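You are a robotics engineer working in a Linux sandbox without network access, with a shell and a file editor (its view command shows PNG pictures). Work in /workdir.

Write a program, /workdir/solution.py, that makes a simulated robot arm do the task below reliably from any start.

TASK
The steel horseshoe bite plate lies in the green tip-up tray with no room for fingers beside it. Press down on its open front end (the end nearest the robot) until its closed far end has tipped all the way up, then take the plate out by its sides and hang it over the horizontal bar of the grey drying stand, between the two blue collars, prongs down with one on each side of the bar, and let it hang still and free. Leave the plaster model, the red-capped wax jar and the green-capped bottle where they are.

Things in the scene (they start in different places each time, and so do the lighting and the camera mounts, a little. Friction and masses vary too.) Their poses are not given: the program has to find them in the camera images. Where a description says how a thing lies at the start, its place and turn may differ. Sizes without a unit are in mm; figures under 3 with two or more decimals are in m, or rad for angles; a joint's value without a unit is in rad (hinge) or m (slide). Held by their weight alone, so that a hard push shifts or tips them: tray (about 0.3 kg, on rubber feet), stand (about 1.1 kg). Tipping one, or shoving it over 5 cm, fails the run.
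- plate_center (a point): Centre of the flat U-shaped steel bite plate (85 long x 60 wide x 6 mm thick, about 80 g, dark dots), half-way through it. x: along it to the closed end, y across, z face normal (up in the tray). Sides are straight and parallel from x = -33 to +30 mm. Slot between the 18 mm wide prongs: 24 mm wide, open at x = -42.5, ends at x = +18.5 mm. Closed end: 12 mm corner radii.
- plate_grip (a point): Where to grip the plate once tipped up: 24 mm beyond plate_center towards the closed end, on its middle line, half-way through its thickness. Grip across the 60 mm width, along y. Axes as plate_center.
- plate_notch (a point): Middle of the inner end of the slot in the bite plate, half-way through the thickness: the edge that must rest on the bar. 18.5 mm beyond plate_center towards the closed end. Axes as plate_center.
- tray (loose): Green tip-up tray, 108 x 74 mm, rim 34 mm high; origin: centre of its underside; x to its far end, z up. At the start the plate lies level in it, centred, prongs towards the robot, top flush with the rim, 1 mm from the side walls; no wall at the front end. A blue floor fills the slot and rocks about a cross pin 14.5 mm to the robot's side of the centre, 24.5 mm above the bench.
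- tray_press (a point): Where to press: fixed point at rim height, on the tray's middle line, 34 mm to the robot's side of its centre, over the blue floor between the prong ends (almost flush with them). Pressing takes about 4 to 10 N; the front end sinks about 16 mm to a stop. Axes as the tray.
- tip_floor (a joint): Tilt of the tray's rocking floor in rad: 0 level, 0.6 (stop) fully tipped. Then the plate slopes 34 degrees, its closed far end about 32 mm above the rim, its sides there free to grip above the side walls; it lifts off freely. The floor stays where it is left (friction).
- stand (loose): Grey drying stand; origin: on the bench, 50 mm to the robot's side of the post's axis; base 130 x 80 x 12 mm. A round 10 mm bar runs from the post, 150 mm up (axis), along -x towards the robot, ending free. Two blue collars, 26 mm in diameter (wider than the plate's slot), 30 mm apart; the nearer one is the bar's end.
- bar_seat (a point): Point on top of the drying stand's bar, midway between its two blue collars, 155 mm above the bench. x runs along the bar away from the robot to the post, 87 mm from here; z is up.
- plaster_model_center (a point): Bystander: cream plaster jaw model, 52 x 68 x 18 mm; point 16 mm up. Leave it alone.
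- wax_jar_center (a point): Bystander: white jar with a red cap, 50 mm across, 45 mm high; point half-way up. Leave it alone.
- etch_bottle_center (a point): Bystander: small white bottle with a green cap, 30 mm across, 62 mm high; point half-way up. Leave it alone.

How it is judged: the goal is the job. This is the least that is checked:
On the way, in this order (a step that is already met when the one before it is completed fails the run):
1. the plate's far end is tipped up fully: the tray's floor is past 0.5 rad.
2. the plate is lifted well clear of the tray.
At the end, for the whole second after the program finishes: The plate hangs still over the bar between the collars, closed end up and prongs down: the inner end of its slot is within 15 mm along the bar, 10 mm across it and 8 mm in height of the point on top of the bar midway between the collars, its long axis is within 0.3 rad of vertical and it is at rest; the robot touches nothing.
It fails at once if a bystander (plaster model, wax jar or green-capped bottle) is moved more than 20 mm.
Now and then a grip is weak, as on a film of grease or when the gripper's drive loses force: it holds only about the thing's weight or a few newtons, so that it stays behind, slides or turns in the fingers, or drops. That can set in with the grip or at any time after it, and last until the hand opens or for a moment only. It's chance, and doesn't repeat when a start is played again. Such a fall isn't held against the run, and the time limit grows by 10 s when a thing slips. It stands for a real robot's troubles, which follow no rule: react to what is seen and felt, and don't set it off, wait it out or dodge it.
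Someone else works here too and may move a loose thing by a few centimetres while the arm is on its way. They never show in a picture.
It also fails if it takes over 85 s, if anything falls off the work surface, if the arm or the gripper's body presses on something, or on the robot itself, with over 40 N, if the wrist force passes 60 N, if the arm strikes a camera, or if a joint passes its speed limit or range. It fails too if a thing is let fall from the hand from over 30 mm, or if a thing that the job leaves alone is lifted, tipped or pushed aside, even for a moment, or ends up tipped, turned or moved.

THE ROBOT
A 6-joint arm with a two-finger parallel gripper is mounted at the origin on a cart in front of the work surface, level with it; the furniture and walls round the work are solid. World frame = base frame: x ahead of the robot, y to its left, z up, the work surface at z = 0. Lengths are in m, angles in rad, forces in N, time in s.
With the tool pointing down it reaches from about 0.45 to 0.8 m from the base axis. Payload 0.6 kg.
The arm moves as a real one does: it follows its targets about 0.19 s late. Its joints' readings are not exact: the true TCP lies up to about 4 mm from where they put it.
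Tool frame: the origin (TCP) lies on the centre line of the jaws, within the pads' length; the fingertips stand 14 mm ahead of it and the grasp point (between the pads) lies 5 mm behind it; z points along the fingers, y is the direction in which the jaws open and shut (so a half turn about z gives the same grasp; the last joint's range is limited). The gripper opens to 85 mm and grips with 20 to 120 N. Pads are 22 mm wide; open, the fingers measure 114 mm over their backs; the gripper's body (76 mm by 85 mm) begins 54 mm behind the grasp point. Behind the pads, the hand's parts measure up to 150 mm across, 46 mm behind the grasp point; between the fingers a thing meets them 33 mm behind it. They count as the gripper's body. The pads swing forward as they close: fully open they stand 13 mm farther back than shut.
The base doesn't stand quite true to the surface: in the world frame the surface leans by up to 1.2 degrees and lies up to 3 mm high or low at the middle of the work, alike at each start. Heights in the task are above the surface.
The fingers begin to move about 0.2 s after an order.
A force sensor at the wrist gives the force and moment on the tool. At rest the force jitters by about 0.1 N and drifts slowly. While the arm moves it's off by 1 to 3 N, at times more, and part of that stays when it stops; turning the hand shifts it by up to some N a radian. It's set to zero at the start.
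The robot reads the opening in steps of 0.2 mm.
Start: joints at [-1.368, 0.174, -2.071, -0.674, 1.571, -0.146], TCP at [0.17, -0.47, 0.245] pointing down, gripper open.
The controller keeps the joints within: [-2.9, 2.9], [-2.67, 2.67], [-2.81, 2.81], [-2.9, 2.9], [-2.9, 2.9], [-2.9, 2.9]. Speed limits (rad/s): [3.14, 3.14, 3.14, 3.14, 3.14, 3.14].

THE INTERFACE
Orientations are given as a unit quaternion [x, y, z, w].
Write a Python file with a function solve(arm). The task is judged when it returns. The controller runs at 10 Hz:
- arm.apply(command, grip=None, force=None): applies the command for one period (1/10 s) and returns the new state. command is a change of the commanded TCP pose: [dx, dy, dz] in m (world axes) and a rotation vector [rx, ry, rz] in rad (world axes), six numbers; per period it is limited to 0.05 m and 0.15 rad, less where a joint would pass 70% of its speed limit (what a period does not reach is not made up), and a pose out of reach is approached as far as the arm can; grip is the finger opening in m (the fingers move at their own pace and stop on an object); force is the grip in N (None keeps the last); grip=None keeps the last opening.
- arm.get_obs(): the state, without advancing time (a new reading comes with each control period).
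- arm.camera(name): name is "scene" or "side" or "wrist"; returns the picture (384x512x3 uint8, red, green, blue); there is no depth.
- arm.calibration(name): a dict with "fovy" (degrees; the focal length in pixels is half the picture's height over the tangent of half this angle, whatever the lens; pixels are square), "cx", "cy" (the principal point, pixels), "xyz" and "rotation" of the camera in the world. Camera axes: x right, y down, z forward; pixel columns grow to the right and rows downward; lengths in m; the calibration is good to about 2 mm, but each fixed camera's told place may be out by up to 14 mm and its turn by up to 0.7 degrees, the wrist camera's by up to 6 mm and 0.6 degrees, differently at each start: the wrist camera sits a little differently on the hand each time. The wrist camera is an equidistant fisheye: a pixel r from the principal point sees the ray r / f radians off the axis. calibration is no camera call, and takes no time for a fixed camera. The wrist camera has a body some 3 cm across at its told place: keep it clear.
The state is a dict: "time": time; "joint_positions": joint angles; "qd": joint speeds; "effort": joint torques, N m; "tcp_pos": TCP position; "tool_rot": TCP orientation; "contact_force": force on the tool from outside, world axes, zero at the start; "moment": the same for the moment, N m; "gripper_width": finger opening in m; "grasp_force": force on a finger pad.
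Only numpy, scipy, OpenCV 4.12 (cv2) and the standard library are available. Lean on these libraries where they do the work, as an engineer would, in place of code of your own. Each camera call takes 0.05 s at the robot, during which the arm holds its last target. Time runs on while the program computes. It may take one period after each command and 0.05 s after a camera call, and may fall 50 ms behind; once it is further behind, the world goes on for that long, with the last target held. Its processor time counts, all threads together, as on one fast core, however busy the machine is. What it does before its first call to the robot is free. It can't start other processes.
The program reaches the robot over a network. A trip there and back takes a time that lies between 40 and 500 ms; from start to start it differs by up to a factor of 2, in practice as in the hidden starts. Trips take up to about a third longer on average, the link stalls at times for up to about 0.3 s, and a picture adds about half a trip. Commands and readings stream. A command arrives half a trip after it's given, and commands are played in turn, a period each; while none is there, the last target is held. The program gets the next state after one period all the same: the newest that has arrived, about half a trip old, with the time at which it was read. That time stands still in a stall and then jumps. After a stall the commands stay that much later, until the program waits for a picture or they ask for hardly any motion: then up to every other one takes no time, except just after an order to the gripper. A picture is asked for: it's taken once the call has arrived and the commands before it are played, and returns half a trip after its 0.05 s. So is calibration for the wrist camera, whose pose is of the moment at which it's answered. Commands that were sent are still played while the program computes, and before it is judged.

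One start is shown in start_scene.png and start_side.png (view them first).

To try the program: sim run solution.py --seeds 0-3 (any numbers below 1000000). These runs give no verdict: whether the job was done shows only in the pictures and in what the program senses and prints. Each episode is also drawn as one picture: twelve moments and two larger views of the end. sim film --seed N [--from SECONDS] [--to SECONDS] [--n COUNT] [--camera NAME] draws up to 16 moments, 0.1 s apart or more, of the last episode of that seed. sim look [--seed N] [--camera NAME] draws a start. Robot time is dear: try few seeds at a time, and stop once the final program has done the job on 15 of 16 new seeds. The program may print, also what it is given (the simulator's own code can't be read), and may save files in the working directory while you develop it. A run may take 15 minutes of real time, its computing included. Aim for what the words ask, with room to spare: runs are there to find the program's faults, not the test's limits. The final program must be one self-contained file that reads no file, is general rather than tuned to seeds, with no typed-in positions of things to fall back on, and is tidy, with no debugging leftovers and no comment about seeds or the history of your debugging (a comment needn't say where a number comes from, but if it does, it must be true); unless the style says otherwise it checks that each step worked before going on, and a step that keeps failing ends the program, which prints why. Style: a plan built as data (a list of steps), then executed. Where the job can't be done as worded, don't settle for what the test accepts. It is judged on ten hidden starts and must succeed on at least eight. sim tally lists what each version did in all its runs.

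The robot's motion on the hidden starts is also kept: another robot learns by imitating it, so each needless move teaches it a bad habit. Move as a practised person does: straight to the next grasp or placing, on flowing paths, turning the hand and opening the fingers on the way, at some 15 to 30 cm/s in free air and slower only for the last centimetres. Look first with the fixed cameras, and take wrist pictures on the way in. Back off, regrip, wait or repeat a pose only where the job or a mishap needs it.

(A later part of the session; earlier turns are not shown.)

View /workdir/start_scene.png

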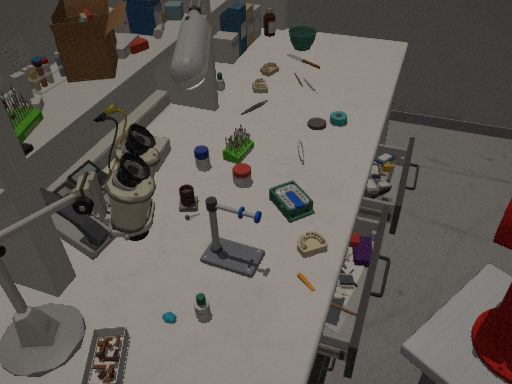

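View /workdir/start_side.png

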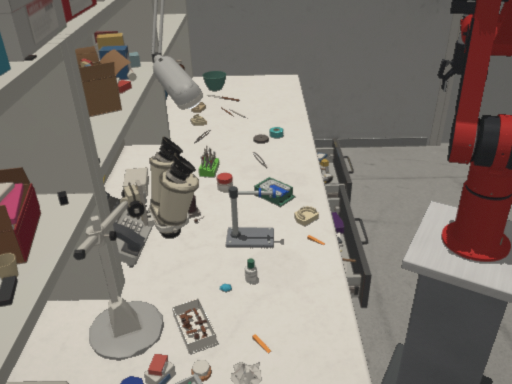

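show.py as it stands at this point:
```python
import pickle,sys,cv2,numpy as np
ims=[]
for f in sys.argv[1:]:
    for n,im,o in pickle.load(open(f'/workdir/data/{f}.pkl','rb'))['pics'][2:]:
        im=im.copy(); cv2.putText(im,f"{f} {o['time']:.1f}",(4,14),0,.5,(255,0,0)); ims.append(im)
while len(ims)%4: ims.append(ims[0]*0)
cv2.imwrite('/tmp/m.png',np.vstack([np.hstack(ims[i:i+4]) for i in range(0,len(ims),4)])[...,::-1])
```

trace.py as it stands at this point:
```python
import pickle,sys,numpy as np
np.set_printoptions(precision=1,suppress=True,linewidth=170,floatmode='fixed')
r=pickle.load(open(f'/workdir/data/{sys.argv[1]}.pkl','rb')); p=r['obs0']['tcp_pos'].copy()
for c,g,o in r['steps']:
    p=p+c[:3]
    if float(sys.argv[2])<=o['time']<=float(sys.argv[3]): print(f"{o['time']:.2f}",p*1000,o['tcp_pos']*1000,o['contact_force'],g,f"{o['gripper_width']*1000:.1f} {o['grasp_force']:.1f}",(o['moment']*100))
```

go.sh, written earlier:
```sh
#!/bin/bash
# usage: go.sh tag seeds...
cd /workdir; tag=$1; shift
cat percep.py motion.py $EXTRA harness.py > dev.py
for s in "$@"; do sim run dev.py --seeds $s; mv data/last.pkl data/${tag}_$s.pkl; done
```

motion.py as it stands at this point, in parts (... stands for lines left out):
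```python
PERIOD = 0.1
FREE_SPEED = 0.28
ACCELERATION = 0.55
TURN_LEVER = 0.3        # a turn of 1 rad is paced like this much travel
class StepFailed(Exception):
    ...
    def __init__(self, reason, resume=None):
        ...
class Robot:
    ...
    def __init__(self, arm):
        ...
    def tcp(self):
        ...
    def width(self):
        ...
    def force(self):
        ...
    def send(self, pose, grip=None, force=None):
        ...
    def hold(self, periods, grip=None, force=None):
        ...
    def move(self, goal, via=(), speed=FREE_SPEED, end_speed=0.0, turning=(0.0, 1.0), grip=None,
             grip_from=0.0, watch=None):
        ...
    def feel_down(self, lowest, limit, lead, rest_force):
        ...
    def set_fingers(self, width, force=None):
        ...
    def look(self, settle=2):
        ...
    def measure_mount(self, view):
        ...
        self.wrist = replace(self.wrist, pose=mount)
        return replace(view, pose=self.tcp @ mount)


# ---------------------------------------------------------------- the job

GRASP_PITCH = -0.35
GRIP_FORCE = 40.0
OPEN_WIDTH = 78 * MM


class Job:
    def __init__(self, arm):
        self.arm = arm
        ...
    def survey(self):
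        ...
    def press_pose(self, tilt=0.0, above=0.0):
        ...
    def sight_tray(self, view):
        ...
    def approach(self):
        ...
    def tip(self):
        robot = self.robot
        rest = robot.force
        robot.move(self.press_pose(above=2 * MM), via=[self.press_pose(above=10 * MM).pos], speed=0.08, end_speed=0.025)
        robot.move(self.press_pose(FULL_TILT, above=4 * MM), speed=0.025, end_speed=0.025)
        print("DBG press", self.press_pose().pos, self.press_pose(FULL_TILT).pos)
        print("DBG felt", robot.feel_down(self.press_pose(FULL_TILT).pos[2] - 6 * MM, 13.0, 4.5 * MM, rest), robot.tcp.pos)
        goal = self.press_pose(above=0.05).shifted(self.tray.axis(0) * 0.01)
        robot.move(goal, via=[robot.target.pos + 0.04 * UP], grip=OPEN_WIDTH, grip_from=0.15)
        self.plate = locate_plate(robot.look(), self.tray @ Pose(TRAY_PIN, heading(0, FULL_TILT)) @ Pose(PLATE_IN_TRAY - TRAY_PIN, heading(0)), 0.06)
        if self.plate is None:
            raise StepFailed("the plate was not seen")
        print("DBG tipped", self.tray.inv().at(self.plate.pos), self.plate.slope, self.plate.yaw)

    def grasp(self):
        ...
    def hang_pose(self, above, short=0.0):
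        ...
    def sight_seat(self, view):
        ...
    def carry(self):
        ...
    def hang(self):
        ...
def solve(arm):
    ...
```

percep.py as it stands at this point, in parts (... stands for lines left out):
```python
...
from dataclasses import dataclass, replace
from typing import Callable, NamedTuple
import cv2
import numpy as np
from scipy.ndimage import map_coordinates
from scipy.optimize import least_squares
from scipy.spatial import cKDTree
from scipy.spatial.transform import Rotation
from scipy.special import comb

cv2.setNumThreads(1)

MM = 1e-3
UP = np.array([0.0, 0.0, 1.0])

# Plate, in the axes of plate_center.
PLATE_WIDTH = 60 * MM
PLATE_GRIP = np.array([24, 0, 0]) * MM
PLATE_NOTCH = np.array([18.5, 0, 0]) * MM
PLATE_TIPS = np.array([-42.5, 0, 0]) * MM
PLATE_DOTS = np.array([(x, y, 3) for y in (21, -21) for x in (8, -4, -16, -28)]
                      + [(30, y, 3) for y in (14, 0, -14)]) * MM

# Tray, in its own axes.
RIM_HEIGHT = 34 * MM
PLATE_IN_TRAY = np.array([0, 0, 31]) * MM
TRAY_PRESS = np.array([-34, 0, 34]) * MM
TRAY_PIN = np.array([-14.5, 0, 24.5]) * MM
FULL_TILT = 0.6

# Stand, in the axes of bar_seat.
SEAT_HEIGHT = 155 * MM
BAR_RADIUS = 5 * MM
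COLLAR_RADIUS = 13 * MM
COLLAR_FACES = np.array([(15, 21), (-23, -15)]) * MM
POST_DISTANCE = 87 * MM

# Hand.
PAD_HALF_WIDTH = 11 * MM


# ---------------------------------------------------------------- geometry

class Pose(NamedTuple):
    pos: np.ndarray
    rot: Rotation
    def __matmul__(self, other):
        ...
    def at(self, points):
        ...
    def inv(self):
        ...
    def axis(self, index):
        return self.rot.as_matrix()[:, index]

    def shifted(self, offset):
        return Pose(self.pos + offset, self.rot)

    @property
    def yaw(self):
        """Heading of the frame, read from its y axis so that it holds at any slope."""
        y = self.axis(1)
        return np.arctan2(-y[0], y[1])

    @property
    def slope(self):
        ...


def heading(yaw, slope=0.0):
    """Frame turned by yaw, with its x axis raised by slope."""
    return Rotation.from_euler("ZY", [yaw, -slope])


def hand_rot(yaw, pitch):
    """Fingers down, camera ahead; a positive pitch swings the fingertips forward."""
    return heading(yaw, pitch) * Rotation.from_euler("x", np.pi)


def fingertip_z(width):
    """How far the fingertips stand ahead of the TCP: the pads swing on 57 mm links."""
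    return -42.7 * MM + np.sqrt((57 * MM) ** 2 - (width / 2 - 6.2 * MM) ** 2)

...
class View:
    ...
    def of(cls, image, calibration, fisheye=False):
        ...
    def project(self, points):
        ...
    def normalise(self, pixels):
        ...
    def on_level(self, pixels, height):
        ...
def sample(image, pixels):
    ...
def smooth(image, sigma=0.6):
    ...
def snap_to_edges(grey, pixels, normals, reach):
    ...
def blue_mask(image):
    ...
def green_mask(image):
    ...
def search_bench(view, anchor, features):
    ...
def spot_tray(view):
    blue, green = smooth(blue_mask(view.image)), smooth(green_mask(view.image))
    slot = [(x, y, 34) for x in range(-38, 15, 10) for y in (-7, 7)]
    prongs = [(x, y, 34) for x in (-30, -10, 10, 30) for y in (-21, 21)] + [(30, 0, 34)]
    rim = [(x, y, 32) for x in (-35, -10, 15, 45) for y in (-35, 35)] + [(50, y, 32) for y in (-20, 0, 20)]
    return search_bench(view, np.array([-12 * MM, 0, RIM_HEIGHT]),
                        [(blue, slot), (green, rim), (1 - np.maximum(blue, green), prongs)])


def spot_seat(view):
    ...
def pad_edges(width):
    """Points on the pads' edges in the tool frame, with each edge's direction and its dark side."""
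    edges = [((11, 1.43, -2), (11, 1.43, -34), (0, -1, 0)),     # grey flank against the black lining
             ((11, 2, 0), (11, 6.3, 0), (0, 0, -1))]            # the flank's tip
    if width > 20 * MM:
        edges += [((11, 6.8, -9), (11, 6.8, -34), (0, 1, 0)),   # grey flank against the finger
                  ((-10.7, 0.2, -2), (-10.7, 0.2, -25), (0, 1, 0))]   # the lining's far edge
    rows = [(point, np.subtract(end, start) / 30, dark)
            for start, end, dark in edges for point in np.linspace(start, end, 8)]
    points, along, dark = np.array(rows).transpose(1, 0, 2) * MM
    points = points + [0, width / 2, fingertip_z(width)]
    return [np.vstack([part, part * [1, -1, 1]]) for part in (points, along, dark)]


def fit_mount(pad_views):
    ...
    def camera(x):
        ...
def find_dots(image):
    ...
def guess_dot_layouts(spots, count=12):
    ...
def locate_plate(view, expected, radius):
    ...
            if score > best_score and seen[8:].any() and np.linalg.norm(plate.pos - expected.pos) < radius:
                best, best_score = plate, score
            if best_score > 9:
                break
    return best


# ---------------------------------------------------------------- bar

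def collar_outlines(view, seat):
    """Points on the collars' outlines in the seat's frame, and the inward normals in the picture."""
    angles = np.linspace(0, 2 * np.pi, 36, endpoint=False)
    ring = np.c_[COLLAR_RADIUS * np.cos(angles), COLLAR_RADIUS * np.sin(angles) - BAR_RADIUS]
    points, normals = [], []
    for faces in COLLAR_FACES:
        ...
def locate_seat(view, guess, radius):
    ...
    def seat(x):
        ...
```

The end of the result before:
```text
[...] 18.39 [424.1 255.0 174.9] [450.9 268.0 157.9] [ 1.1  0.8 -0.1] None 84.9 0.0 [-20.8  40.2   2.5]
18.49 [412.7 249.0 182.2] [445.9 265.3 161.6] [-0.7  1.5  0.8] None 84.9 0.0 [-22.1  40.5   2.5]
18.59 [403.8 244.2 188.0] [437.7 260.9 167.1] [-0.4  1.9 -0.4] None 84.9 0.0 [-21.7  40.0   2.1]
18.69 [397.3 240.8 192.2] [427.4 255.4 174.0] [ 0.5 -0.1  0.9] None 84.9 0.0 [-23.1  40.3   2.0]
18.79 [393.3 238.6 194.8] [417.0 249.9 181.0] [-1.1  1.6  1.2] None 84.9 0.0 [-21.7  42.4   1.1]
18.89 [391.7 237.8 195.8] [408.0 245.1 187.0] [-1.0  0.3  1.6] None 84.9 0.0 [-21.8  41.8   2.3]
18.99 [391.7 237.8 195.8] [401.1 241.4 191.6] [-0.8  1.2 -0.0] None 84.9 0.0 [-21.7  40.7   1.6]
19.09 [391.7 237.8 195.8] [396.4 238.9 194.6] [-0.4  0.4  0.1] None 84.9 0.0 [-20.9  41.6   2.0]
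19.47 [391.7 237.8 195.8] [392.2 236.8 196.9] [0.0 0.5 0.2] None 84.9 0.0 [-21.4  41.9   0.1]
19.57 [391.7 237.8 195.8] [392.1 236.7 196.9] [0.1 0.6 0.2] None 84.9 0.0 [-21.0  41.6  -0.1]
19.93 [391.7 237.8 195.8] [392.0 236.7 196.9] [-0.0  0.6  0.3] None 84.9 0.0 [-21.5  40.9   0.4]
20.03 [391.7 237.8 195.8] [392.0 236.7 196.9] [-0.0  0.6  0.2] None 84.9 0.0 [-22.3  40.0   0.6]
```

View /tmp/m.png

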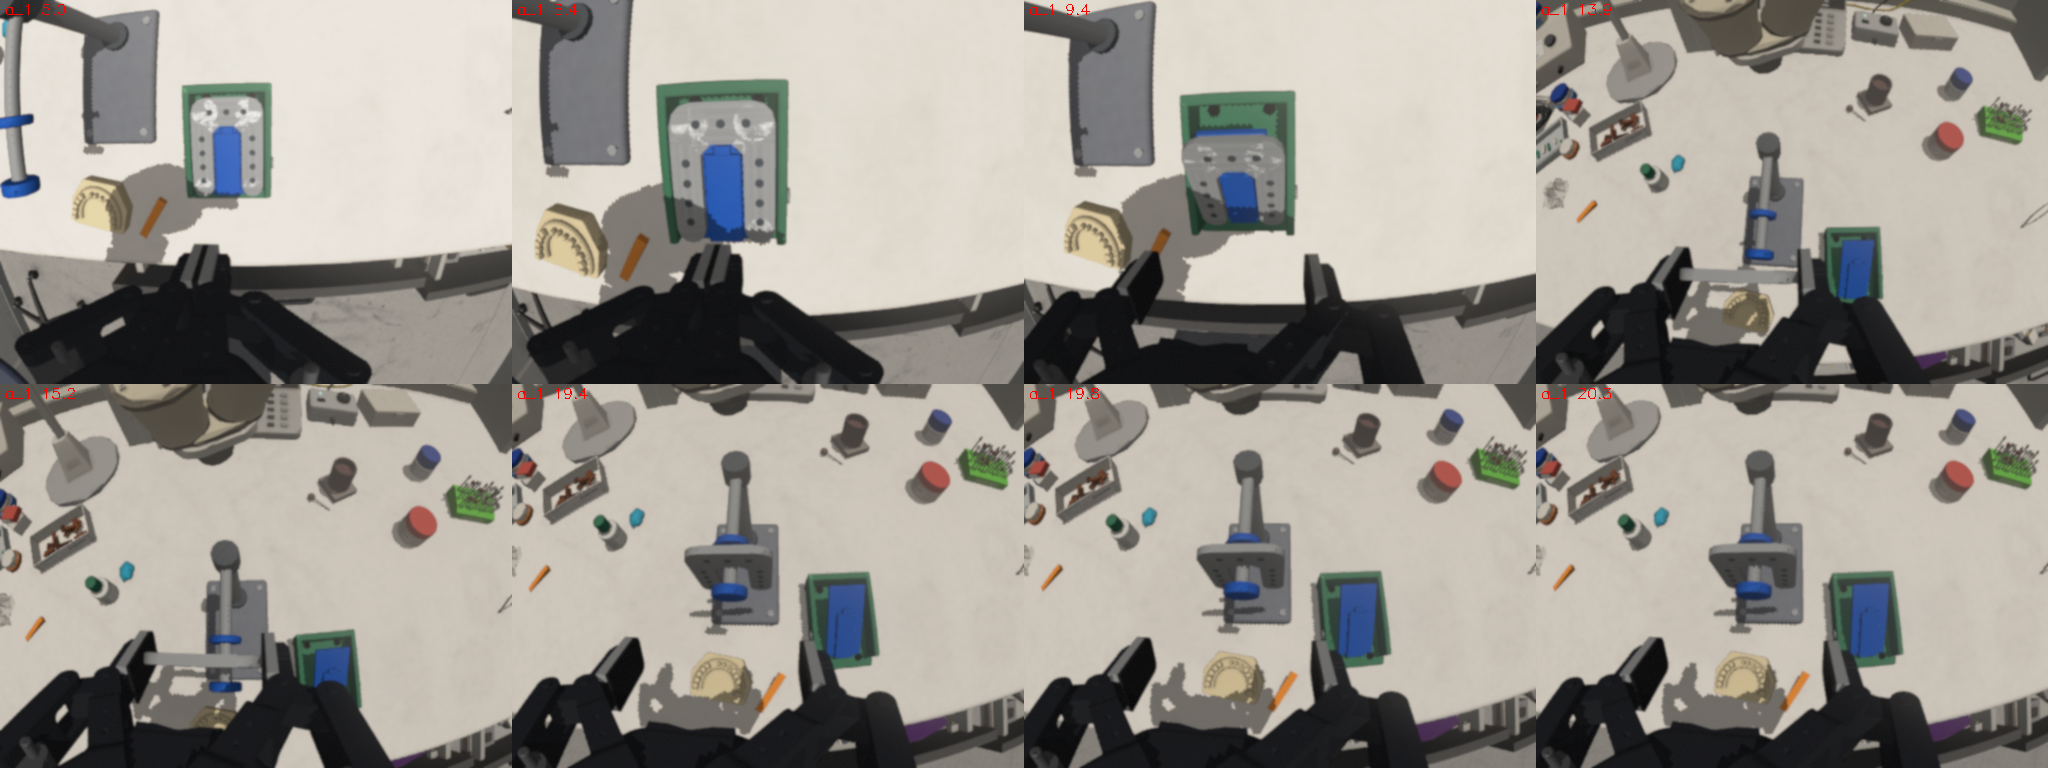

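```bash
cd /workdir; sed -i 's/^GRIP_FORCE = 40.0/GRIP_FORCE = 30.0/; s/13.0, 4.5 \* MM/13.0, 3.8 * MM/; s/FULL_TILT, above=4 \* MM/FULL_TILT, above=2 * MM/' motion.py; cat > x1.py <<'E'

def solve(arm):
    job = Job(arm)
    for step in (job.survey, job.approach, job.tip, job.grasp, job.carry, job.hang):
        step()
    r = job.robot
    r.move(Pose(job.seat.at([-0.03, 0, 0.08]), hand_rot(job.seat.yaw, -0.1)), via=[r.target.pos + 0.05 * UP]); r.look(4)
E
EXTRA=x1.py ./go.sh a 2 3; python3 show.py a_2 a_3
```

View /tmp/m.png

```text
seed 2: ran (22.42 s, 0.05 s of it while the program computed)
  peaks (forces smoothed over 0.04 s; joint_speed as a share of its limit): {'wrist_N': 31.27, 'joint_speed': 0.67}
  printed:
    DBG survey [ 0.4599  0.1014 -0.    ] 0.11961412517659993 [0.5062 0.3335 0.155 ] 0.2917761705415029
    DBG mount [5.8546 0.0093 2.8823] [ 0.004  -0.0053 -0.0056] 0.75
    DBG tray [ 0.4766  0.0823 -0.0034] 0.09916326853944038 [ 0.027  -0.0012  0.9996]
    DBG tray [ 0.4775  0.0815 -0.0033] 0.0995322725772699 [0.0178 0.009  0.9998]
    DBG press [0.4342 0.0771 0.0447] [0.432  0.0769 0.0329]
    DBG felt True [0.4335 0.077  0.0336]
    DBG tipped [-0.0067  0.0002  0.0385] 0.577590026946173 0.09856455023960779
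    DBG held 0.059055 [-0.0149  0.0002  0.0186] 34.60228018462658
    DBG seat [0.5245 0.3213 0.1412] 0.24437846558220824
    DBG seat [0.5236 0.3202 0.1457] 0.25040921665468596
    DBG seat z [0.5242 0.3204 0.1511]
    DBG felt True [0.5251 0.3205 0.1573]
    DBG final (array([-0.0003,  0.0002,  0.0048]), array([0.0166, 0.0221, 0.9996]))
    DBG final (array([0.0004, 0.0002, 0.0049]), array([0.0156, 0.0223, 0.9996]))
    DBG final (array([0.0006, 0.0002, 0.0045]), array([0.0161, 0.0217, 0.9996]))
seed 2 drawn, picture: /workdir/pics/film_12_2.png
1 run
seed 3: ran (21.77 s)
  peaks (forces smoothed over 0.04 s; joint_speed as a share of its limit): {'wrist_N': 30.7, 'joint_speed': 0.68}; upsets: ['stand was moved 25 mm at 3.6 s']
  printed:
    DBG survey [0.5152 0.0363 0.    ] 0.36340695196683204 [0.5639 0.1664 0.155 ] 0.5773353391497313
    DBG mount [0.6894 0.0307 5.7935] [-0.0023 -0.0045 -0.0024] 0.7708333333333334
    DBG tray [ 0.5115  0.0339 -0.0039] 0.3869969206556153 [0.0274 0.0089 0.9996]
    DBG tray [ 0.5121  0.0333 -0.0043] 0.38735466728431417 [0.0382 0.0105 0.9992]
    DBG press [0.4719 0.0169 0.0437] [0.4698 0.0161 0.0319]
    DBG felt True [0.4709 0.0164 0.0327]
    DBG tipped [-0.0064 -0.      0.0392] 0.5746249983624765 0.3899846469339302
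    DBG held 0.059055 [-0.0151 -0.0002  0.0188] 34.612999856472015
    DBG seat [0.5498 0.1857 0.143 ] 0.45800922621856804
    DBG seat [0.5504 0.1834 0.1472] 0.4618433860728539
    DBG seat z [0.551  0.1837 0.1528]
    DBG felt True [0.5516 0.1841 0.157 ]
    DBG final (array([-0.0008,  0.0003,  0.003 ]), array([0.0255, 0.004 , 0.9997]))
    DBG final (array([-0.0001,  0.0004,  0.0024]), array([0.0234, 0.0061, 0.9997]))
    DBG final (array([-0.0001,  0.0003,  0.0026]), array([0.0239, 0.0077, 0.9997]))
seed 3 drawn, picture: /workdir/pics/film_13_3.png
1 run
```

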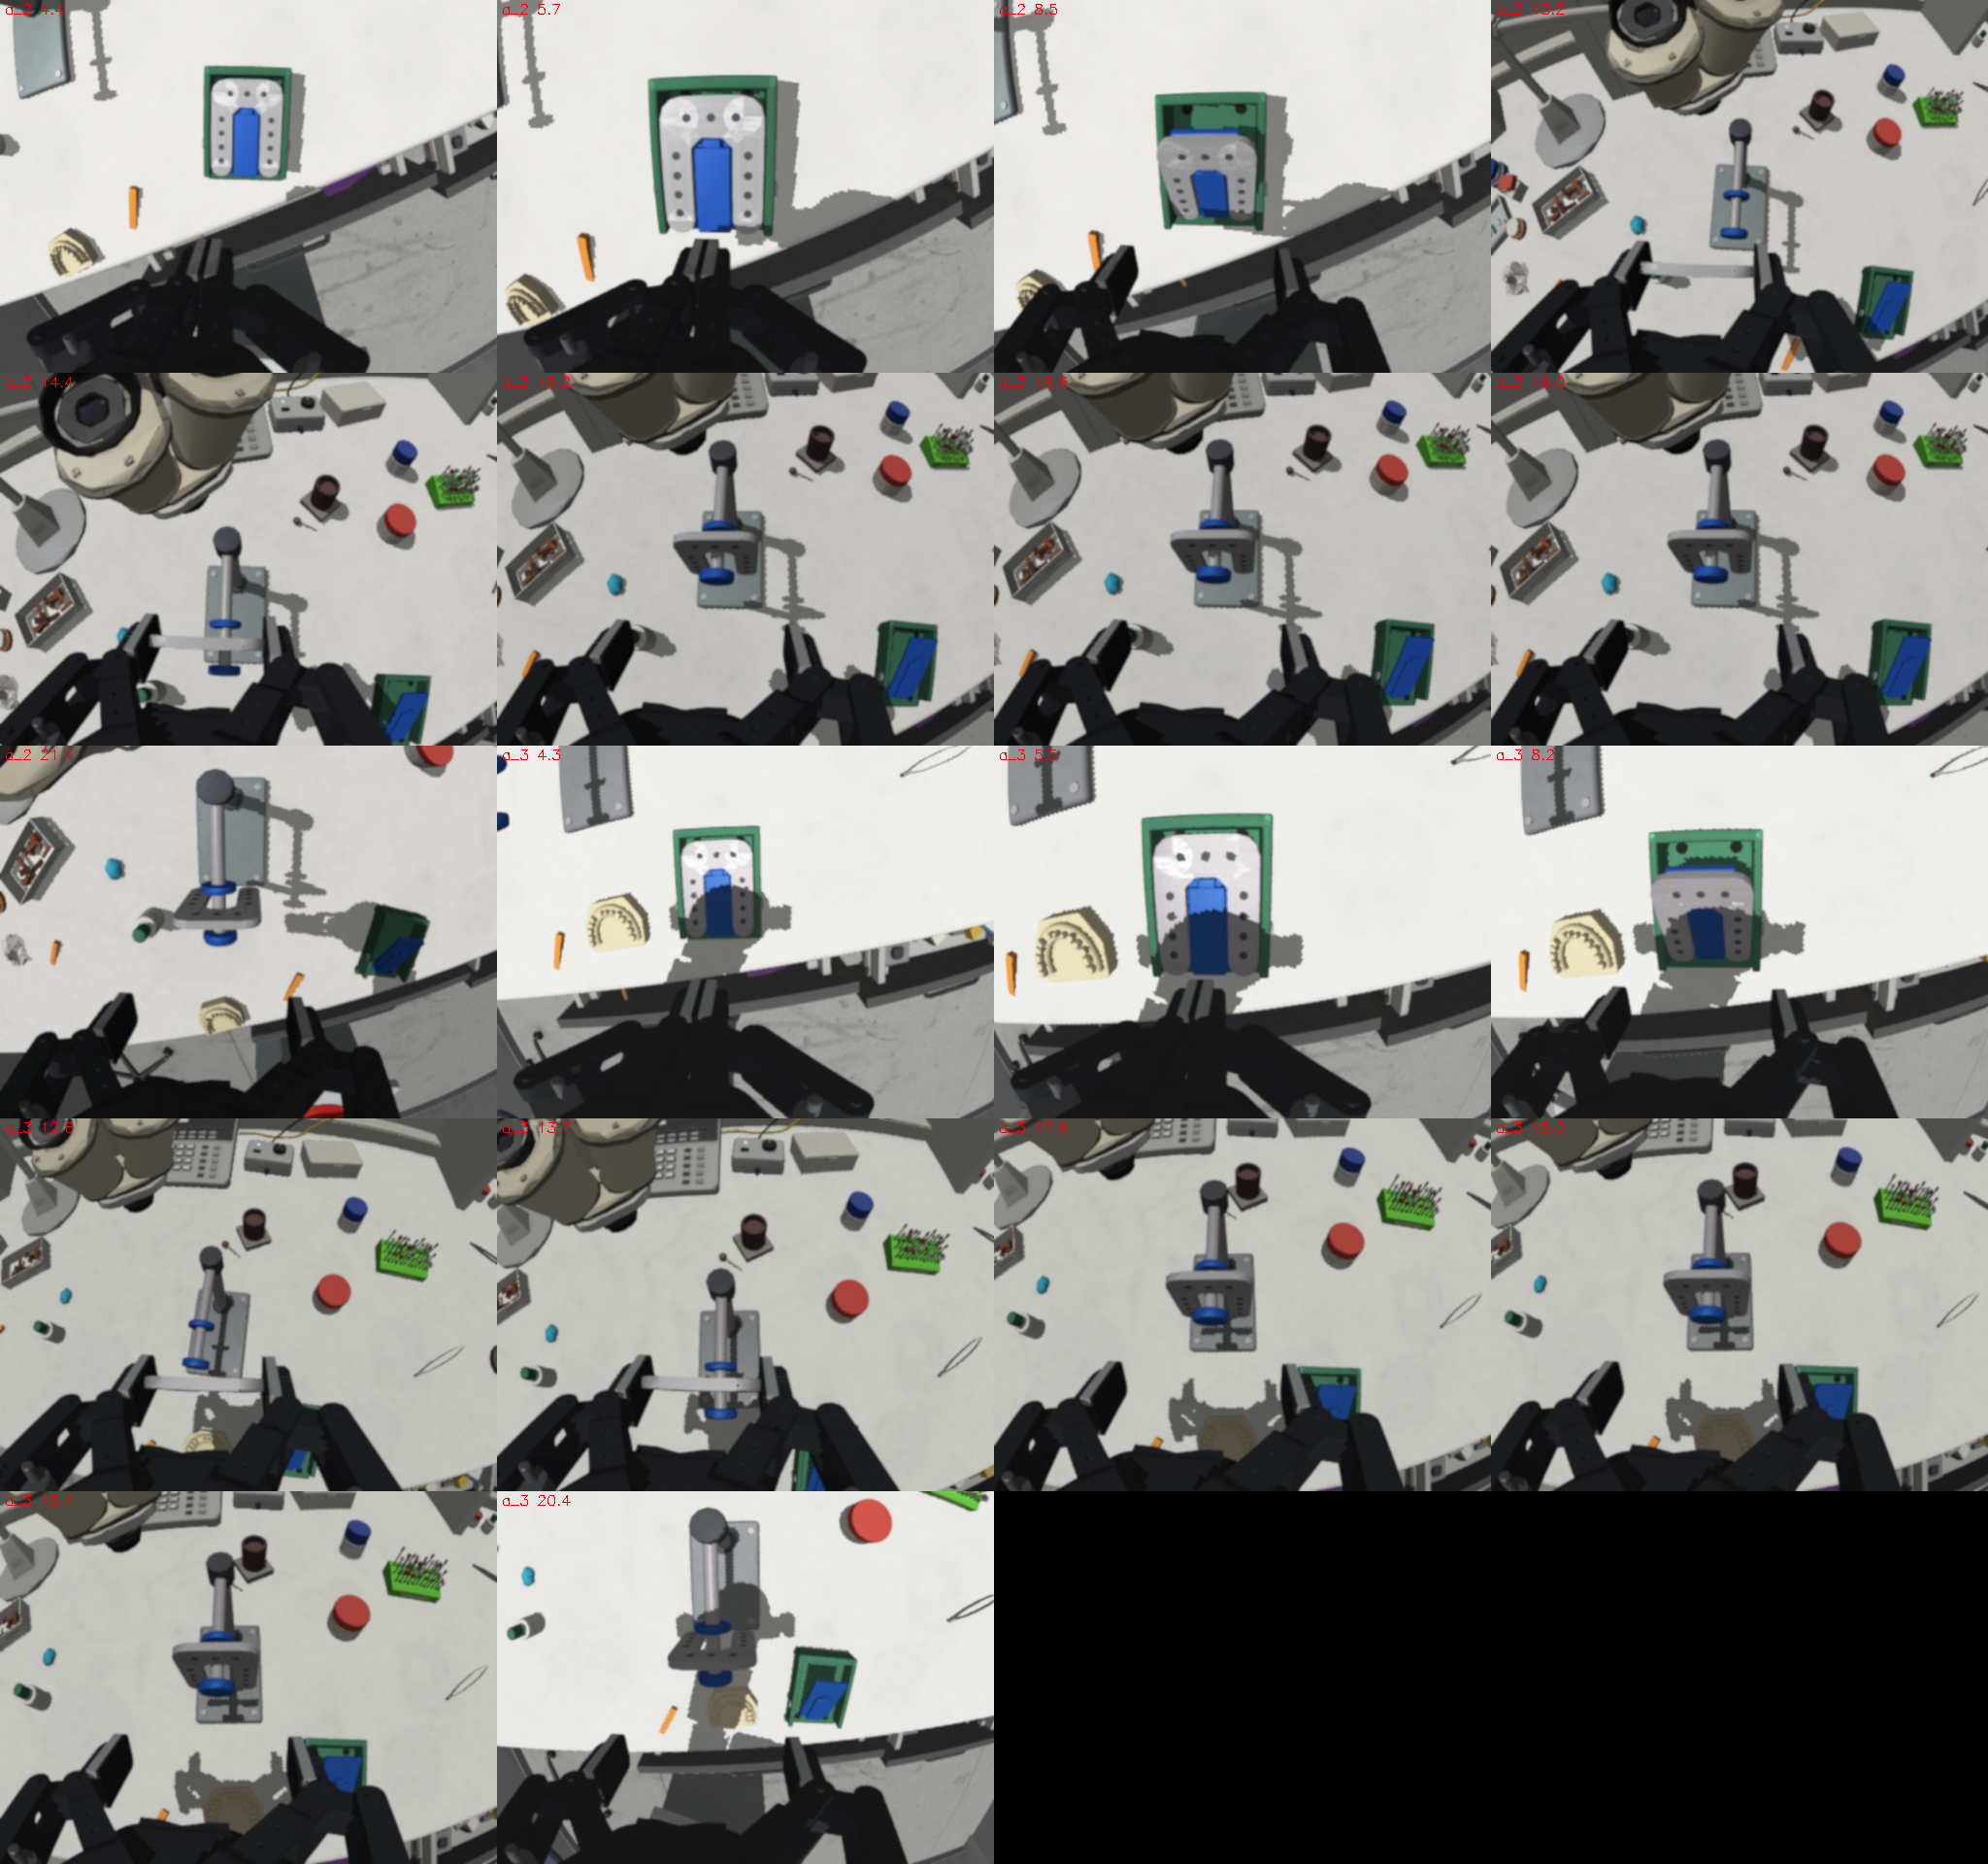

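```bash
cd /workdir; cat > x1.py <<'E'

def solve(arm):
    job = Job(arm); job.survey(); job.approach()
    r = job.robot; t = job.tray
    for (dy, pitch, z, w) in ((0,0,.08,.085),(1.1,0,.08,.078),(2.0,0,.08,.06),(-1.0,0,.08,.03),(-2.0,0,.08,0.0),(0,.55,.10,.06),(0,-.45,.08,.085)):
        rot = hand_rot(t.yaw+dy, pitch)
        r.move(Pose(t.at([0,0,z]) + heading(t.yaw+dy).apply([-.04,0,0]), rot), grip=w); r.look(6)
    rot = hand_rot(t.yaw, 0)
    r.move(Pose(t.at([.025,0,.034+.014+.010]), rot), via=[t.at([.025,0,.1])], grip=0.0); r.look(5)
    rest = r.force
    for i in range(40):
        r.send(r.target.shifted(-UP*.0003))
        if r.force[2]-rest[2] > 6: break
    r.hold(3); r.move(r.target.shifted(.03*UP))
E
EXTRA=x1.py ./go.sh he 0; python3 trace.py he_0 20 60 | tail -45
cat > /tmp/he.py <<'E'
import sys; sys.path.insert(0,'/workdir')
from percep import *
import pickle
np.set_printoptions(precision=2,suppress=True,linewidth=150)
r=pickle.load(open('data/he_0.pkl','rb'))
T=lambda o:Pose(o['tcp_pos'],Rotation.from_quat(o['tool_rot']))
v0=View.of(r['pics'][0][1],r['cal']['wrist'],True); told=T(r['obs0']).inv()@v0.pose
data=[]
for n,im,o in r['pics'][2:]:
    v=replace(v0,image=im,pose=T(o)@told); pl=locate_plate(v,Pose(np.array([.61,.03,.03]),heading(0)),.08)
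    if pl is None: continue
    D=find_dots(im); d,i=cKDTree(D).query(v.project(pl.at(PLATE_DOTS))); data.append((T(o),D[i],d<1)); print(pl.pos*1000,o['gripper_width']); p0=pl
def res(x):
    m=Pose(told.pos+x[:3]*MM,Rotation.from_rotvec(x[3:6]*MM)*told.rot); pl=Pose(p0.pos+x[6:9]*MM,Rotation.from_rotvec(x[9:]*MM)*p0.rot)
    return np.concatenate([(replace(v0,pose=t@m).project(pl.at(PLATE_DOTS))-u)[k].ravel() for t,u,k in data])
f=least_squares(res,np.zeros(12),loss='soft_l1',f_scale=.3); print(f.x[:6],p0.pos*1000+f.x[6:9],np.abs(f.fun).mean(),(Rotation.from_rotvec(f.x[9:]*MM)*p0.rot).as_matrix()[:,2]*100)
E
python3 /tmp/he.py
```

```text
seed 0: ran (32.71 s)
  peaks (forces smoothed over 0.04 s; joint_speed as a share of its limit): {'wrist_N': 8.79, 'joint_speed': 0.59}
  printed:
    DBG survey [0.5953 0.0279 0.    ] -0.3452602199501193 [0.4466 0.3679 0.155 ] 0.2047652874522745
    DBG mount [ 4.073  -1.9487  5.5408] [-0.0075 -0.0026  0.0016] 0.8958333333333334
    DBG tray [ 0.6116  0.034  -0.0057] -0.2931343162578504 [ 0.0072 -0.0033  1.    ]
    DBG tray [ 0.6118  0.0329 -0.0056] -0.2927821563059045 [0.0138 0.0037 0.9999]
seed 0 drawn, picture: /workdir/pics/film_14_0.png
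1 run
26.50 [635.0  26.9  59.0] [627.6  27.8  75.1] [-0.9  0.3  0.9] 0.0 0.0 0.0 [-3.8 -8.9  1.1]
26.60 [635.5  26.8  53.8] [631.6  26.6  71.2] [-1.7  0.4  1.2] 0.0 0.0 0.0 [-2.7 -6.0 -0.2]
26.70 [635.6  26.8  51.4] [634.3  25.8  66.7] [-1.2  0.8 -0.2] 0.0 0.0 0.0 [-0.1 -1.0  0.6]
26.80 [635.6  26.8  51.4] [635.8  25.3  61.5] [-1.8 -0.4  0.3] None 0.0 0.0 [-1.3 -0.4  0.5]
26.90 [635.6  26.8  51.4] [636.3  25.0  57.0] [-1.5 -0.0 -0.7] None 0.0 0.0 [0.4 1.3 2.4]
26.92 [635.6  26.8  51.4] [636.4  25.0  56.4] [-0.9  0.5 -0.6] None 0.0 0.0 [-0.3  2.1  2.1]
26.92 [635.6  26.8  51.4] [636.4  25.0  56.4] [-0.9  0.5 -0.6] None 0.0 0.0 [-0.3  2.1  2.1]
27.20 [635.6  26.8  51.4] [636.5  25.4  53.4] [-1.0 -0.2  0.1] None 0.0 0.0 [-1.5  3.9  1.0]
27.62 [635.6  26.8  51.1] [636.0  25.7  52.7] [-0.7  0.3 -0.0] None 0.0 0.0 [1.1 1.7 1.5]
27.72 [635.6  26.8  50.8] [635.9  25.7  52.6] [-0.6  0.1 -0.3] None 0.0 0.0 [0.6 0.9 1.6]
27.82 [635.6  26.8  50.5] [635.9  25.7  52.5] [-0.5  0.1  0.1] None 0.0 0.0 [ 0.1  4.3 -0.4]
27.92 [635.6  26.8  50.2] [635.9  25.7  52.3] [-0.6 -0.1  0.1] None 0.0 0.0 [-1.0  2.7  0.9]
28.02 [635.6  26.8  49.9] [635.9  25.7  51.9] [-0.8  0.3 -0.1] None 0.0 0.0 [-1.0  3.2  0.3]
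28.12 [635.6  26.8  49.6] [635.8  25.7  51.6] [-1.0  0.1  0.1] None 0.0 0.0 [1.0 3.0 0.8]
28.22 [635.6  26.8  49.3] [635.8  25.7  51.3] [-1.1  0.3 -0.0] None 0.0 0.0 [1.1 3.7 0.9]
28.32 [635.6  26.8  49.0] [635.8  25.7  51.0] [-1.1  0.3 -0.1] None 0.0 0.0 [ 1.4  1.1 -0.3]
28.42 [635.6  26.8  48.7] [635.8  25.7  50.7] [-1.2  0.2  0.5] None 0.0 0.0 [-0.5  3.0  0.3]
28.52 [635.6  26.8  48.4] [635.7  25.7  50.4] [-0.9 -0.4  0.1] None 0.0 0.0 [-0.7  1.8 -0.1]
28.62 [635.6  26.8  48.1] [635.7  25.7  50.0] [-0.7  0.1 -0.1] None 0.0 0.0 [-0.3  0.4  0.6]
28.72 [635.6  26.8  47.8] [635.7  25.7  49.7] [-0.4  0.2  0.1] None 0.0 0.0 [0.4 1.1 0.5]
28.82 [635.6  26.8  47.5] [635.6  25.7  49.4] [-0.6 -0.2 -0.3] None 0.0 0.0 [1.4 1.0 0.0]
28.92 [635.6  26.8  47.2] [635.6  25.7  49.1] [-0.8 -0.1 -0.1] None 0.0 0.0 [-1.1  1.4  0.1]
29.02 [635.6  26.8  46.9] [635.6  25.7  48.7] [-0.4  0.2  0.5] None 0.0 0.0 [0.5 1.7 1.7]
29.12 [635.6  26.8  46.6] [635.7  25.7  48.5] [-0.4 -0.0  0.1] None 0.0 0.0 [0.0 3.4 0.4]
29.22 [635.6  26.8  46.3] [635.8  25.7  48.3] [-0.5 -0.3 -0.4] None 0.0 0.0 [0.2 2.2 1.5]
29.32 [635.6  26.8  46.0] [635.8  25.7  48.0] [-0.8 -0.1  0.3] None 0.0 0.0 [-0.8  1.7  0.7]
29.42 [635.6  26.8  45.7] [635.8  25.7  47.8] [-0.6 -0.2  0.3] None 0.0 0.0 [0.1 3.6 0.7]
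29.52 [635.6  26.8  45.4] [635.9  25.7  47.5] [-1.0  0.4  0.0] None 0.0 0.0 [-0.8  3.4  1.0]
29.62 [635.6  26.8  45.1] [635.9  25.7  47.2] [-1.2  0.2 -0.3] None 0.0 0.0 [-0.5  2.3  0.7]
29.72 [635.6  26.8  44.8] [635.9  25.7  46.9] [-0.8 -0.1 -0.3] None 0.0 0.0 [0.3 1.3 1.4]
29.82 [635.6  26.8  44.5] [635.9  25.7  46.7] [-1.3  0.6  0.8] None 0.0 0.4 [ 1.1 10.6  1.2]
29.92 [635.6  26.8  44.2] [636.1  25.7  46.7] [-1.2  0.5  1.2] None 0.0 0.6 [ 1.5 11.4  0.8]
30.02 [635.6  26.8  43.9] [636.4  25.7  46.6] [-1.5  0.2  2.2] None 0.0 1.2 [ 2.3 17.3  2.3]
30.12 [635.6  26.8  43.6] [636.5  25.7  46.5] [-1.6  0.0  3.7] None -0.0 1.8 [ 2.8 23.4  0.7]
30.15 [635.6  26.8  43.3] [636.6  25.7  46.5] [-2.1 -0.1  4.3] None -0.0 2.0 [ 3.1 26.7  1.0]
30.15 [635.6  26.8  43.0] [636.6  25.7  46.5] [-2.1 -0.1  4.3] None -0.0 2.0 [ 3.1 26.7  1.0]
30.42 [635.6  26.8  42.7] [637.1  25.6  46.4] [-1.9  0.2  6.5] None -0.0 3.3 [ 4.5 34.8  0.6]
30.52 [635.6  26.8  42.7] [637.1  25.6  46.4] [-2.0  0.0  6.8] None -0.0 3.4 [ 5.8 38.5  0.1]
30.62 [635.6  26.8  42.7] [637.3  25.6  46.4] [-2.4  0.3  7.5] None -0.0 3.6 [ 4.4 40.3  0.4]
30.72 [635.6  26.8  42.7] [637.4  25.6  46.3] [-2.7  0.5  7.8] None -0.0 3.9 [ 4.3 40.8  1.2]
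30.82 [635.6  26.8  45.9] [637.6  25.6  46.3] [-2.6  0.1  8.5] None -0.0 4.2 [ 5.4 44.7  1.0]
30.92 [635.6  26.8  54.5] [637.7  25.6  46.3] [-2.5  0.2  8.8] None -0.0 4.3 [ 6.0 44.9  1.3]
31.02 [635.6  26.8  64.4] [637.7  25.6  46.3] [-2.5  0.3  8.7] None -0.0 4.2 [ 5.7 43.0  0.1]
31.12 [635.6  26.8  70.5] [637.1  25.5  46.5] [ 0.3 -0.6  2.4] None -0.0 1.3 [ -2.4 -17.1  -0.3]
31.22 [635.6  26.8  72.7] [634.5  25.8  48.7] [-0.6  0.1 -1.0] None 0.0 0.0 [-0.2  4.7  1.2]
[608.2   35.01  30.95] 0.0
[608.    33.2   30.99] 0.0
[607.66  33.1   31.36] 0.08494
[608.96  29.34  31.08] 0.077965
[612.28  28.63  31.  ] 0.059985
[610.06  35.88  32.04] 0.03007
[613.66  35.59  31.76] 0.0
[607.28  33.21  28.83] 0.059985
[608.82  32.74  32.79] 0.08494
[  3.66  -2.25   1.74 -15.88  -1.06  16.93] [611.48  32.46  29.33] 0.16534832784804876 [ 1.58  0.78 99.98]
```

```bash
cd /workdir; python3 - <<'E'
s=open('percep.py').read()
s=s.replace("points = points + [0, width / 2, fingertip_z(width)]","points = points + [0, width / 2, fingertip_z(width) - PAD_SETBACK]")
s=s.replace("PAD_HALF_WIDTH = 11 * MM\n","PAD_SETBACK = 3.6 * MM      # the pad as pictured ends this far short of the tip as felt\n")
open('percep.py','w').write(s)
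E
cat > lib.py <<'E'
import sys; sys.path.insert(0,'/workdir')
import percep
from percep import *
import pickle,time
np.set_printoptions(precision=2,suppress=True,linewidth=170)
T=lambda o:Pose(o['tcp_pos'],Rotation.from_quat(o['tool_rot']))
def load(name):
    r=pickle.load(open(f'/workdir/data/{name}.pkl','rb'))
    v0=View.of(r['pics'][0][1],r['cal']['wrist'],True); v0=replace(v0,pose=T(r['obs0']).inv()@v0.pose)
    W=[p for p in r['pics'][1:] if p[0]=='wrist']
    m,_=fit_mount([(v0,.0854),(replace(v0,image=W[0][1]),W[0][2]['gripper_width'])])
    return r,[(replace(v0,image=im,pose=T(o)@m),o) for n,im,o in W]
E
cat > /tmp/c3.py <<'E'
exec(open('/workdir/lib.py').read())
data=[]
for k,(x,y,yaw) in ((1,(.453,.269,.49)),(2,(.5236,.32,.25)),(3,(.55,.183,.46))):
    r,V=load(f'a_{k}'); g=Pose(np.array([x,y,.153]),heading(yaw))
    Q=np.array([s[2]['joint_positions'] for s in r['steps']]); qd=np.abs([s[2]['qd'] for s in r['steps']]); i=qd.max(1).argmax(); print(Q.min(0),Q.max(0),qd[i],r['steps'][i][2]['time'])
    pl=locate_plate(V[5][0],Pose(g.pos-.0185*UP,heading(yaw,np.pi/2)),.05); n=pl.at(PLATE_NOTCH); print(n*1000)
    for v,o in V[3:5]:
        s=locate_seat(v,g,.05); print('  ',s.pos*1000,s.yaw)
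        P,N=collar_outlines(v,s); px,f=snap_to_edges(smooth(v.image[...,0]),v.project(s.at(P)),N,2.0); b=smooth(blue_mask(v.image)); f&=(sample(b,px+2*N)>.5)&(sample(b,px-2.5*N)<.5)
        data.append((k-1,v,P,N,px,f,n[2],s))
def res(x):
    out=[]
    for k,v,P,N,px,f,z,s in data:
        Q=P.copy(); Q[:,1:]=(P[:,1:]+[0,.005])*x[0]/13-[0,.005]; Q[:,0]=np.interp(P[:,0]*1000,[-23,-15,15,21],[-x[1]-x[2],-x[1],x[1],x[1]+x[3]])*MM
        s0=data[2*k][7]; se=Pose(np.r_[s0.pos[:2]+x[4+3*k:6+3*k]*MM,z],heading(s0.yaw+x[6+3*k]/50)); out.append(((v.project(se.at(Q))-px)*N).sum(1)[f])
    return np.concatenate(out)
f=least_squares(res,np.r_[13,15,8,6,np.zeros(9)],loss='soft_l1',f_scale=.3); print(f.x,np.median(np.abs(f.fun)))
E
python3 /tmp/c3.py
```

```text
[-1.37  0.13 -2.7  -2.69  1.47 -0.53] [ 0.38  0.99 -1.81 -0.51  1.72 -0.03] [0.07 0.31 0.57 1.61 0.19 0.15] 13.0417
[451.1  267.9  155.87]
   [449.84 269.28 150.34] 0.46603556575513116
   [451.04 268.15 151.75] 0.48900733606500857
[-1.37  0.14 -2.47 -2.25  1.42 -0.29] [ 0.53  0.98 -1.7  -0.47  1.61  0.21] [0.09 0.58 0.68 2.08 0.2  0.02] 19.8667
[521.28 319.74 153.39]
   [522.55 320.74 144.01] 0.2440494231255838
   [521.61 319.7  148.56] 0.2502033207278722
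[-1.37  0.17 -2.52 -2.4   1.44 -0.59] [ 0.19  0.97 -1.81 -0.53  1.91 -0.06] [0.15 0.63 0.73 2.14 0.3  0.05] 19.2583
[547.43 182.36 152.89]
   [547.59 184.43 145.79] 0.4619369830751981
   [548.25 182.44 149.93] 0.461938693551502
[12.18 15.63  6.84  4.84  0.9  -1.47  0.51 -1.28 -1.07  0.1   0.33 -1.83  0.18] 0.39243368812573387
```

```bash
cd /workdir; python3 - <<'E'
s=open('percep.py').read()
s=s.replace("""COLLAR_RADIUS = 13 * MM
COLLAR_FACES = np.array([(15, 21), (-23, -15)]) * MM
POST_DISTANCE = 87 * MM
""","""COLLAR_RADIUS = 12.3 * MM   # this and the faces are as pictured, a little inside the true size
COLLAR_FACES = np.array([(15.6, 20.4), (-22.4, -15.6)]) * MM
""")
s=s.replace("PLATE_WIDTH = 60 * MM\n","PLATE_WIDTH = 60 * MM\nPLATE_THICKNESS = 6 * MM\n").replace("PLATE_TIPS = np.array([-42.5, 0, 0]) * MM\n","")
s=s.replace("RIM_HEIGHT = 34 * MM\n","").replace("np.array([-12 * MM, 0, RIM_HEIGHT])","np.array([-12, 0, 34]) * MM")
s=s.replace("""def hand_rot(yaw, pitch):
    \"\"\"Fingers down, camera ahead; a positive pitch swings the fingertips forward.\"\"\"
    return heading(yaw, pitch) * Rotation.from_euler("x", np.pi)
""","""HALF_TURN = Rotation.from_euler("x", np.pi)


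def hand_rot(yaw, pitch):
    \"\"\"Fingers down, camera ahead; a positive pitch swings the fingertips forward.\"\"\"
    return heading(yaw, pitch) * HALF_TURN


def bezier(control, u):
    control, u = np.array(control), u[:, None]
    k, degree = np.arange(len(control)), len(control) - 1
    return comb(degree, k) * u ** k * (1 - u) ** (degree - k) @ control
""")
s=s.replace("""    @property
    def yaw(self):""","""    def flipped(self):
        return Pose(self.pos, self.rot * HALF_TURN)

    @property
    def yaw(self):""")
s=s.replace("# ---------------------------------------------------------------- bar\n",'''def plate_outline():
    """Midpoints of short pieces of the plate's outline (x, y), their outward normals and lengths."""
    def arc(x, y, radius, start, end, count):
        angles = np.radians(np.linspace(start, end, count))
        return np.c_[x + radius * np.cos(angles), y + radius * np.sin(angles)]

    half = np.vstack([np.linspace((42.5, 0), (42.5, 13.5), 4), arc(30.5, 18, 12, 0, 90, 5),
                      np.linspace((22, 30), (-25, 30), 6), arc(-33.5, 21, 9, 90, 270, 7),
                      np.linspace((-24, 12), (12.5, 12), 5), [(18.5, 6), (18.5, 0)]])
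    corners = np.vstack([half, half[-2::-1] * [1, -1]]) * MM
    sides = np.diff(corners, axis=0)
    return corners[:-1], sides


def edge_evidence(view, poses, rots):
    """For each trial pose of the plate, the length of its visible edges that the picture bears out."""
    light = np.log(smooth(view.image.mean(2), 0.9) + 20)
    gradient = cv2.Sobel(light, -1, 1, 0, scale=1 / 8) + 1j * cv2.Sobel(light, -1, 0, 1, scale=1 / 8)
    corners, sides = plate_outline()
    eye = np.einsum("nji,nj->ni", rots, view.pose.pos - poses)
    wall_seen = (eye[:, None, :2] - corners)[..., 0] * sides[:, 1] > (eye[:, None, :2] - corners)[..., 1] * sides[:, 0]
    lift = rots[:, None, :, 2] * np.sign(eye[:, None, 2:]) * PLATE_THICKNESS / 2
    middle = poses[:, None] + corners @ rots[:, :, :2].transpose(0, 2, 1)
    front, back = (view.project(middle + side * lift) @ [1, 1j] for side in (1, -1))
    # Seen edge-on, the far parts of the outline hide behind the near ones and must not count twice.
    face_seen = np.clip((np.abs(eye[:, 2:]) - PLATE_THICKNESS / 2) / np.linalg.norm(eye, axis=1)[:, None] / 0.1, 0, 1)
    shown = np.where(corners[:, 0] + sides[:, 0] / 2 > 30.5 * MM, 1.0, face_seen)
    total = 0
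    for start, end, weight in ((front, np.roll(front, -1, 1), shown),
                               (back, np.roll(back, -1, 1), shown * wall_seen),
                               (front, back, 3 * np.maximum(shown, np.roll(shown, 1, 1))
                                * (wall_seen != np.roll(wall_seen, 1, 1)))):
        centre, length = (start + end) / 2, np.abs(end - start) + 1e-6
        found = gradient[np.clip(np.rint(centre.imag).astype(int), 0, light.shape[0] - 1),
                         np.clip(np.rint(centre.real).astype(int), 0, light.shape[1] - 1)]
        across = np.abs((found * np.conj(end - start)).imag) / length
        support = across / (across + 0.012) * (across / (np.abs(found) + 1e-6)) ** 4
        total = total + (weight * length * (support - 0.4)).sum(1)
    return total


def locate_held_plate(view, held):
    """The plate's pose in the tool frame, in which the view is posed, or None.

    Between the pads it can only have slid in their plane and turned about their axis.
    It is normally seen edge-on, where its dots don't show and its edges have to do.
    """
    pivot = held.at(PLATE_GRIP)

    def trial(offsets):
        turns = (held.rot * Rotation.from_euler("y", -offsets[:, 2:])).as_matrix()
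        origins = pivot + offsets[:, :2] @ held.rot.as_matrix()[:, [0, 2]].T - turns @ PLATE_GRIP
        return origins, turns

    for turn in (0.0, 0.5, 1.0):
        origins, turns = trial(np.array([[0, 0, turn]]))
        plate = locate_plate(view, Pose(origins[0], Rotation.from_matrix(turns[0])), 0.04)
        if plate and abs(plate.axis(1)[1]) > 0.99 and abs(plate.pos[1]) < 4 * MM:
            return plate if plate.axis(1) @ held.axis(1) > 0 else plate.flipped()

    offsets = np.mgrid[-16:5:4, -8:8.1:1, -0.2:0.61:0.067].reshape(3, -1).T * [MM, MM, 1]
    offsets = offsets[np.argsort(-edge_evidence(view, *trial(offsets)))[:5]]
    offsets = (offsets[:, None] + np.mgrid[-2:3, -1:2, -2:3].reshape(3, -1).T * [MM, 0.4 * MM, 0.017]).reshape(-1, 3)
    evidence = edge_evidence(view, *trial(offsets))
    print("DBG inhand", offsets[evidence.argmax()] / [MM, MM, 1], evidence.max())
    if evidence.max() < 25:
        return None
    origins, turns = trial(offsets[[evidence.argmax()]])
    return Pose(origins[0], Rotation.from_matrix(turns[0]))


# ---------------------------------------------------------------- bar
''')
s=s.replace('"""Midpoints of short pieces of the plate\'s outline (x, y), their outward normals and lengths."""','"""The plate\'s outline as an anticlockwise polygon: its corners (x, y) and the sides that follow them."""')
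open('percep.py','w').write(s)
E
cat > /tmp/h.py <<'E'
exec(open('/workdir/lib.py').read())
for k in (1,2,3):
    r,V=load(f'a_{k}')
    held=Pose(np.array([-.0149,0,.0188]),(hand_rot(0,-.35).inv()*heading(0,.585)))
    held=held.shifted([0,0,-.0036])
    for v,o in V[3:5]:
        t=time.process_time(); locate_held_plate(replace(v,pose=T(o).inv()@v.pose),held); print(time.process_time()-t)
E
OMP_NUM_THREADS=1 python3 /tmp/h.py
```

```text
DBG inhand [-9.    0.   -0.02] 124.59247789413456
0.09827250999999992
DBG inhand [-8.   1.4 -0.1] 103.81147205151558
0.11337246600000006
DBG inhand [-6.    0.4  -0.03] 129.3045626528745
0.10052061400000001
DBG inhand [ 0.   -0.6   0.03] 93.1506114523595
0.11680547400000019
DBG inhand [ 2.    1.   -0.03] 117.29879731973669
0.1081173660000001
DBG inhand [-4.    0.   -0.02] 116.18041849242704
0.10592146800000002
```

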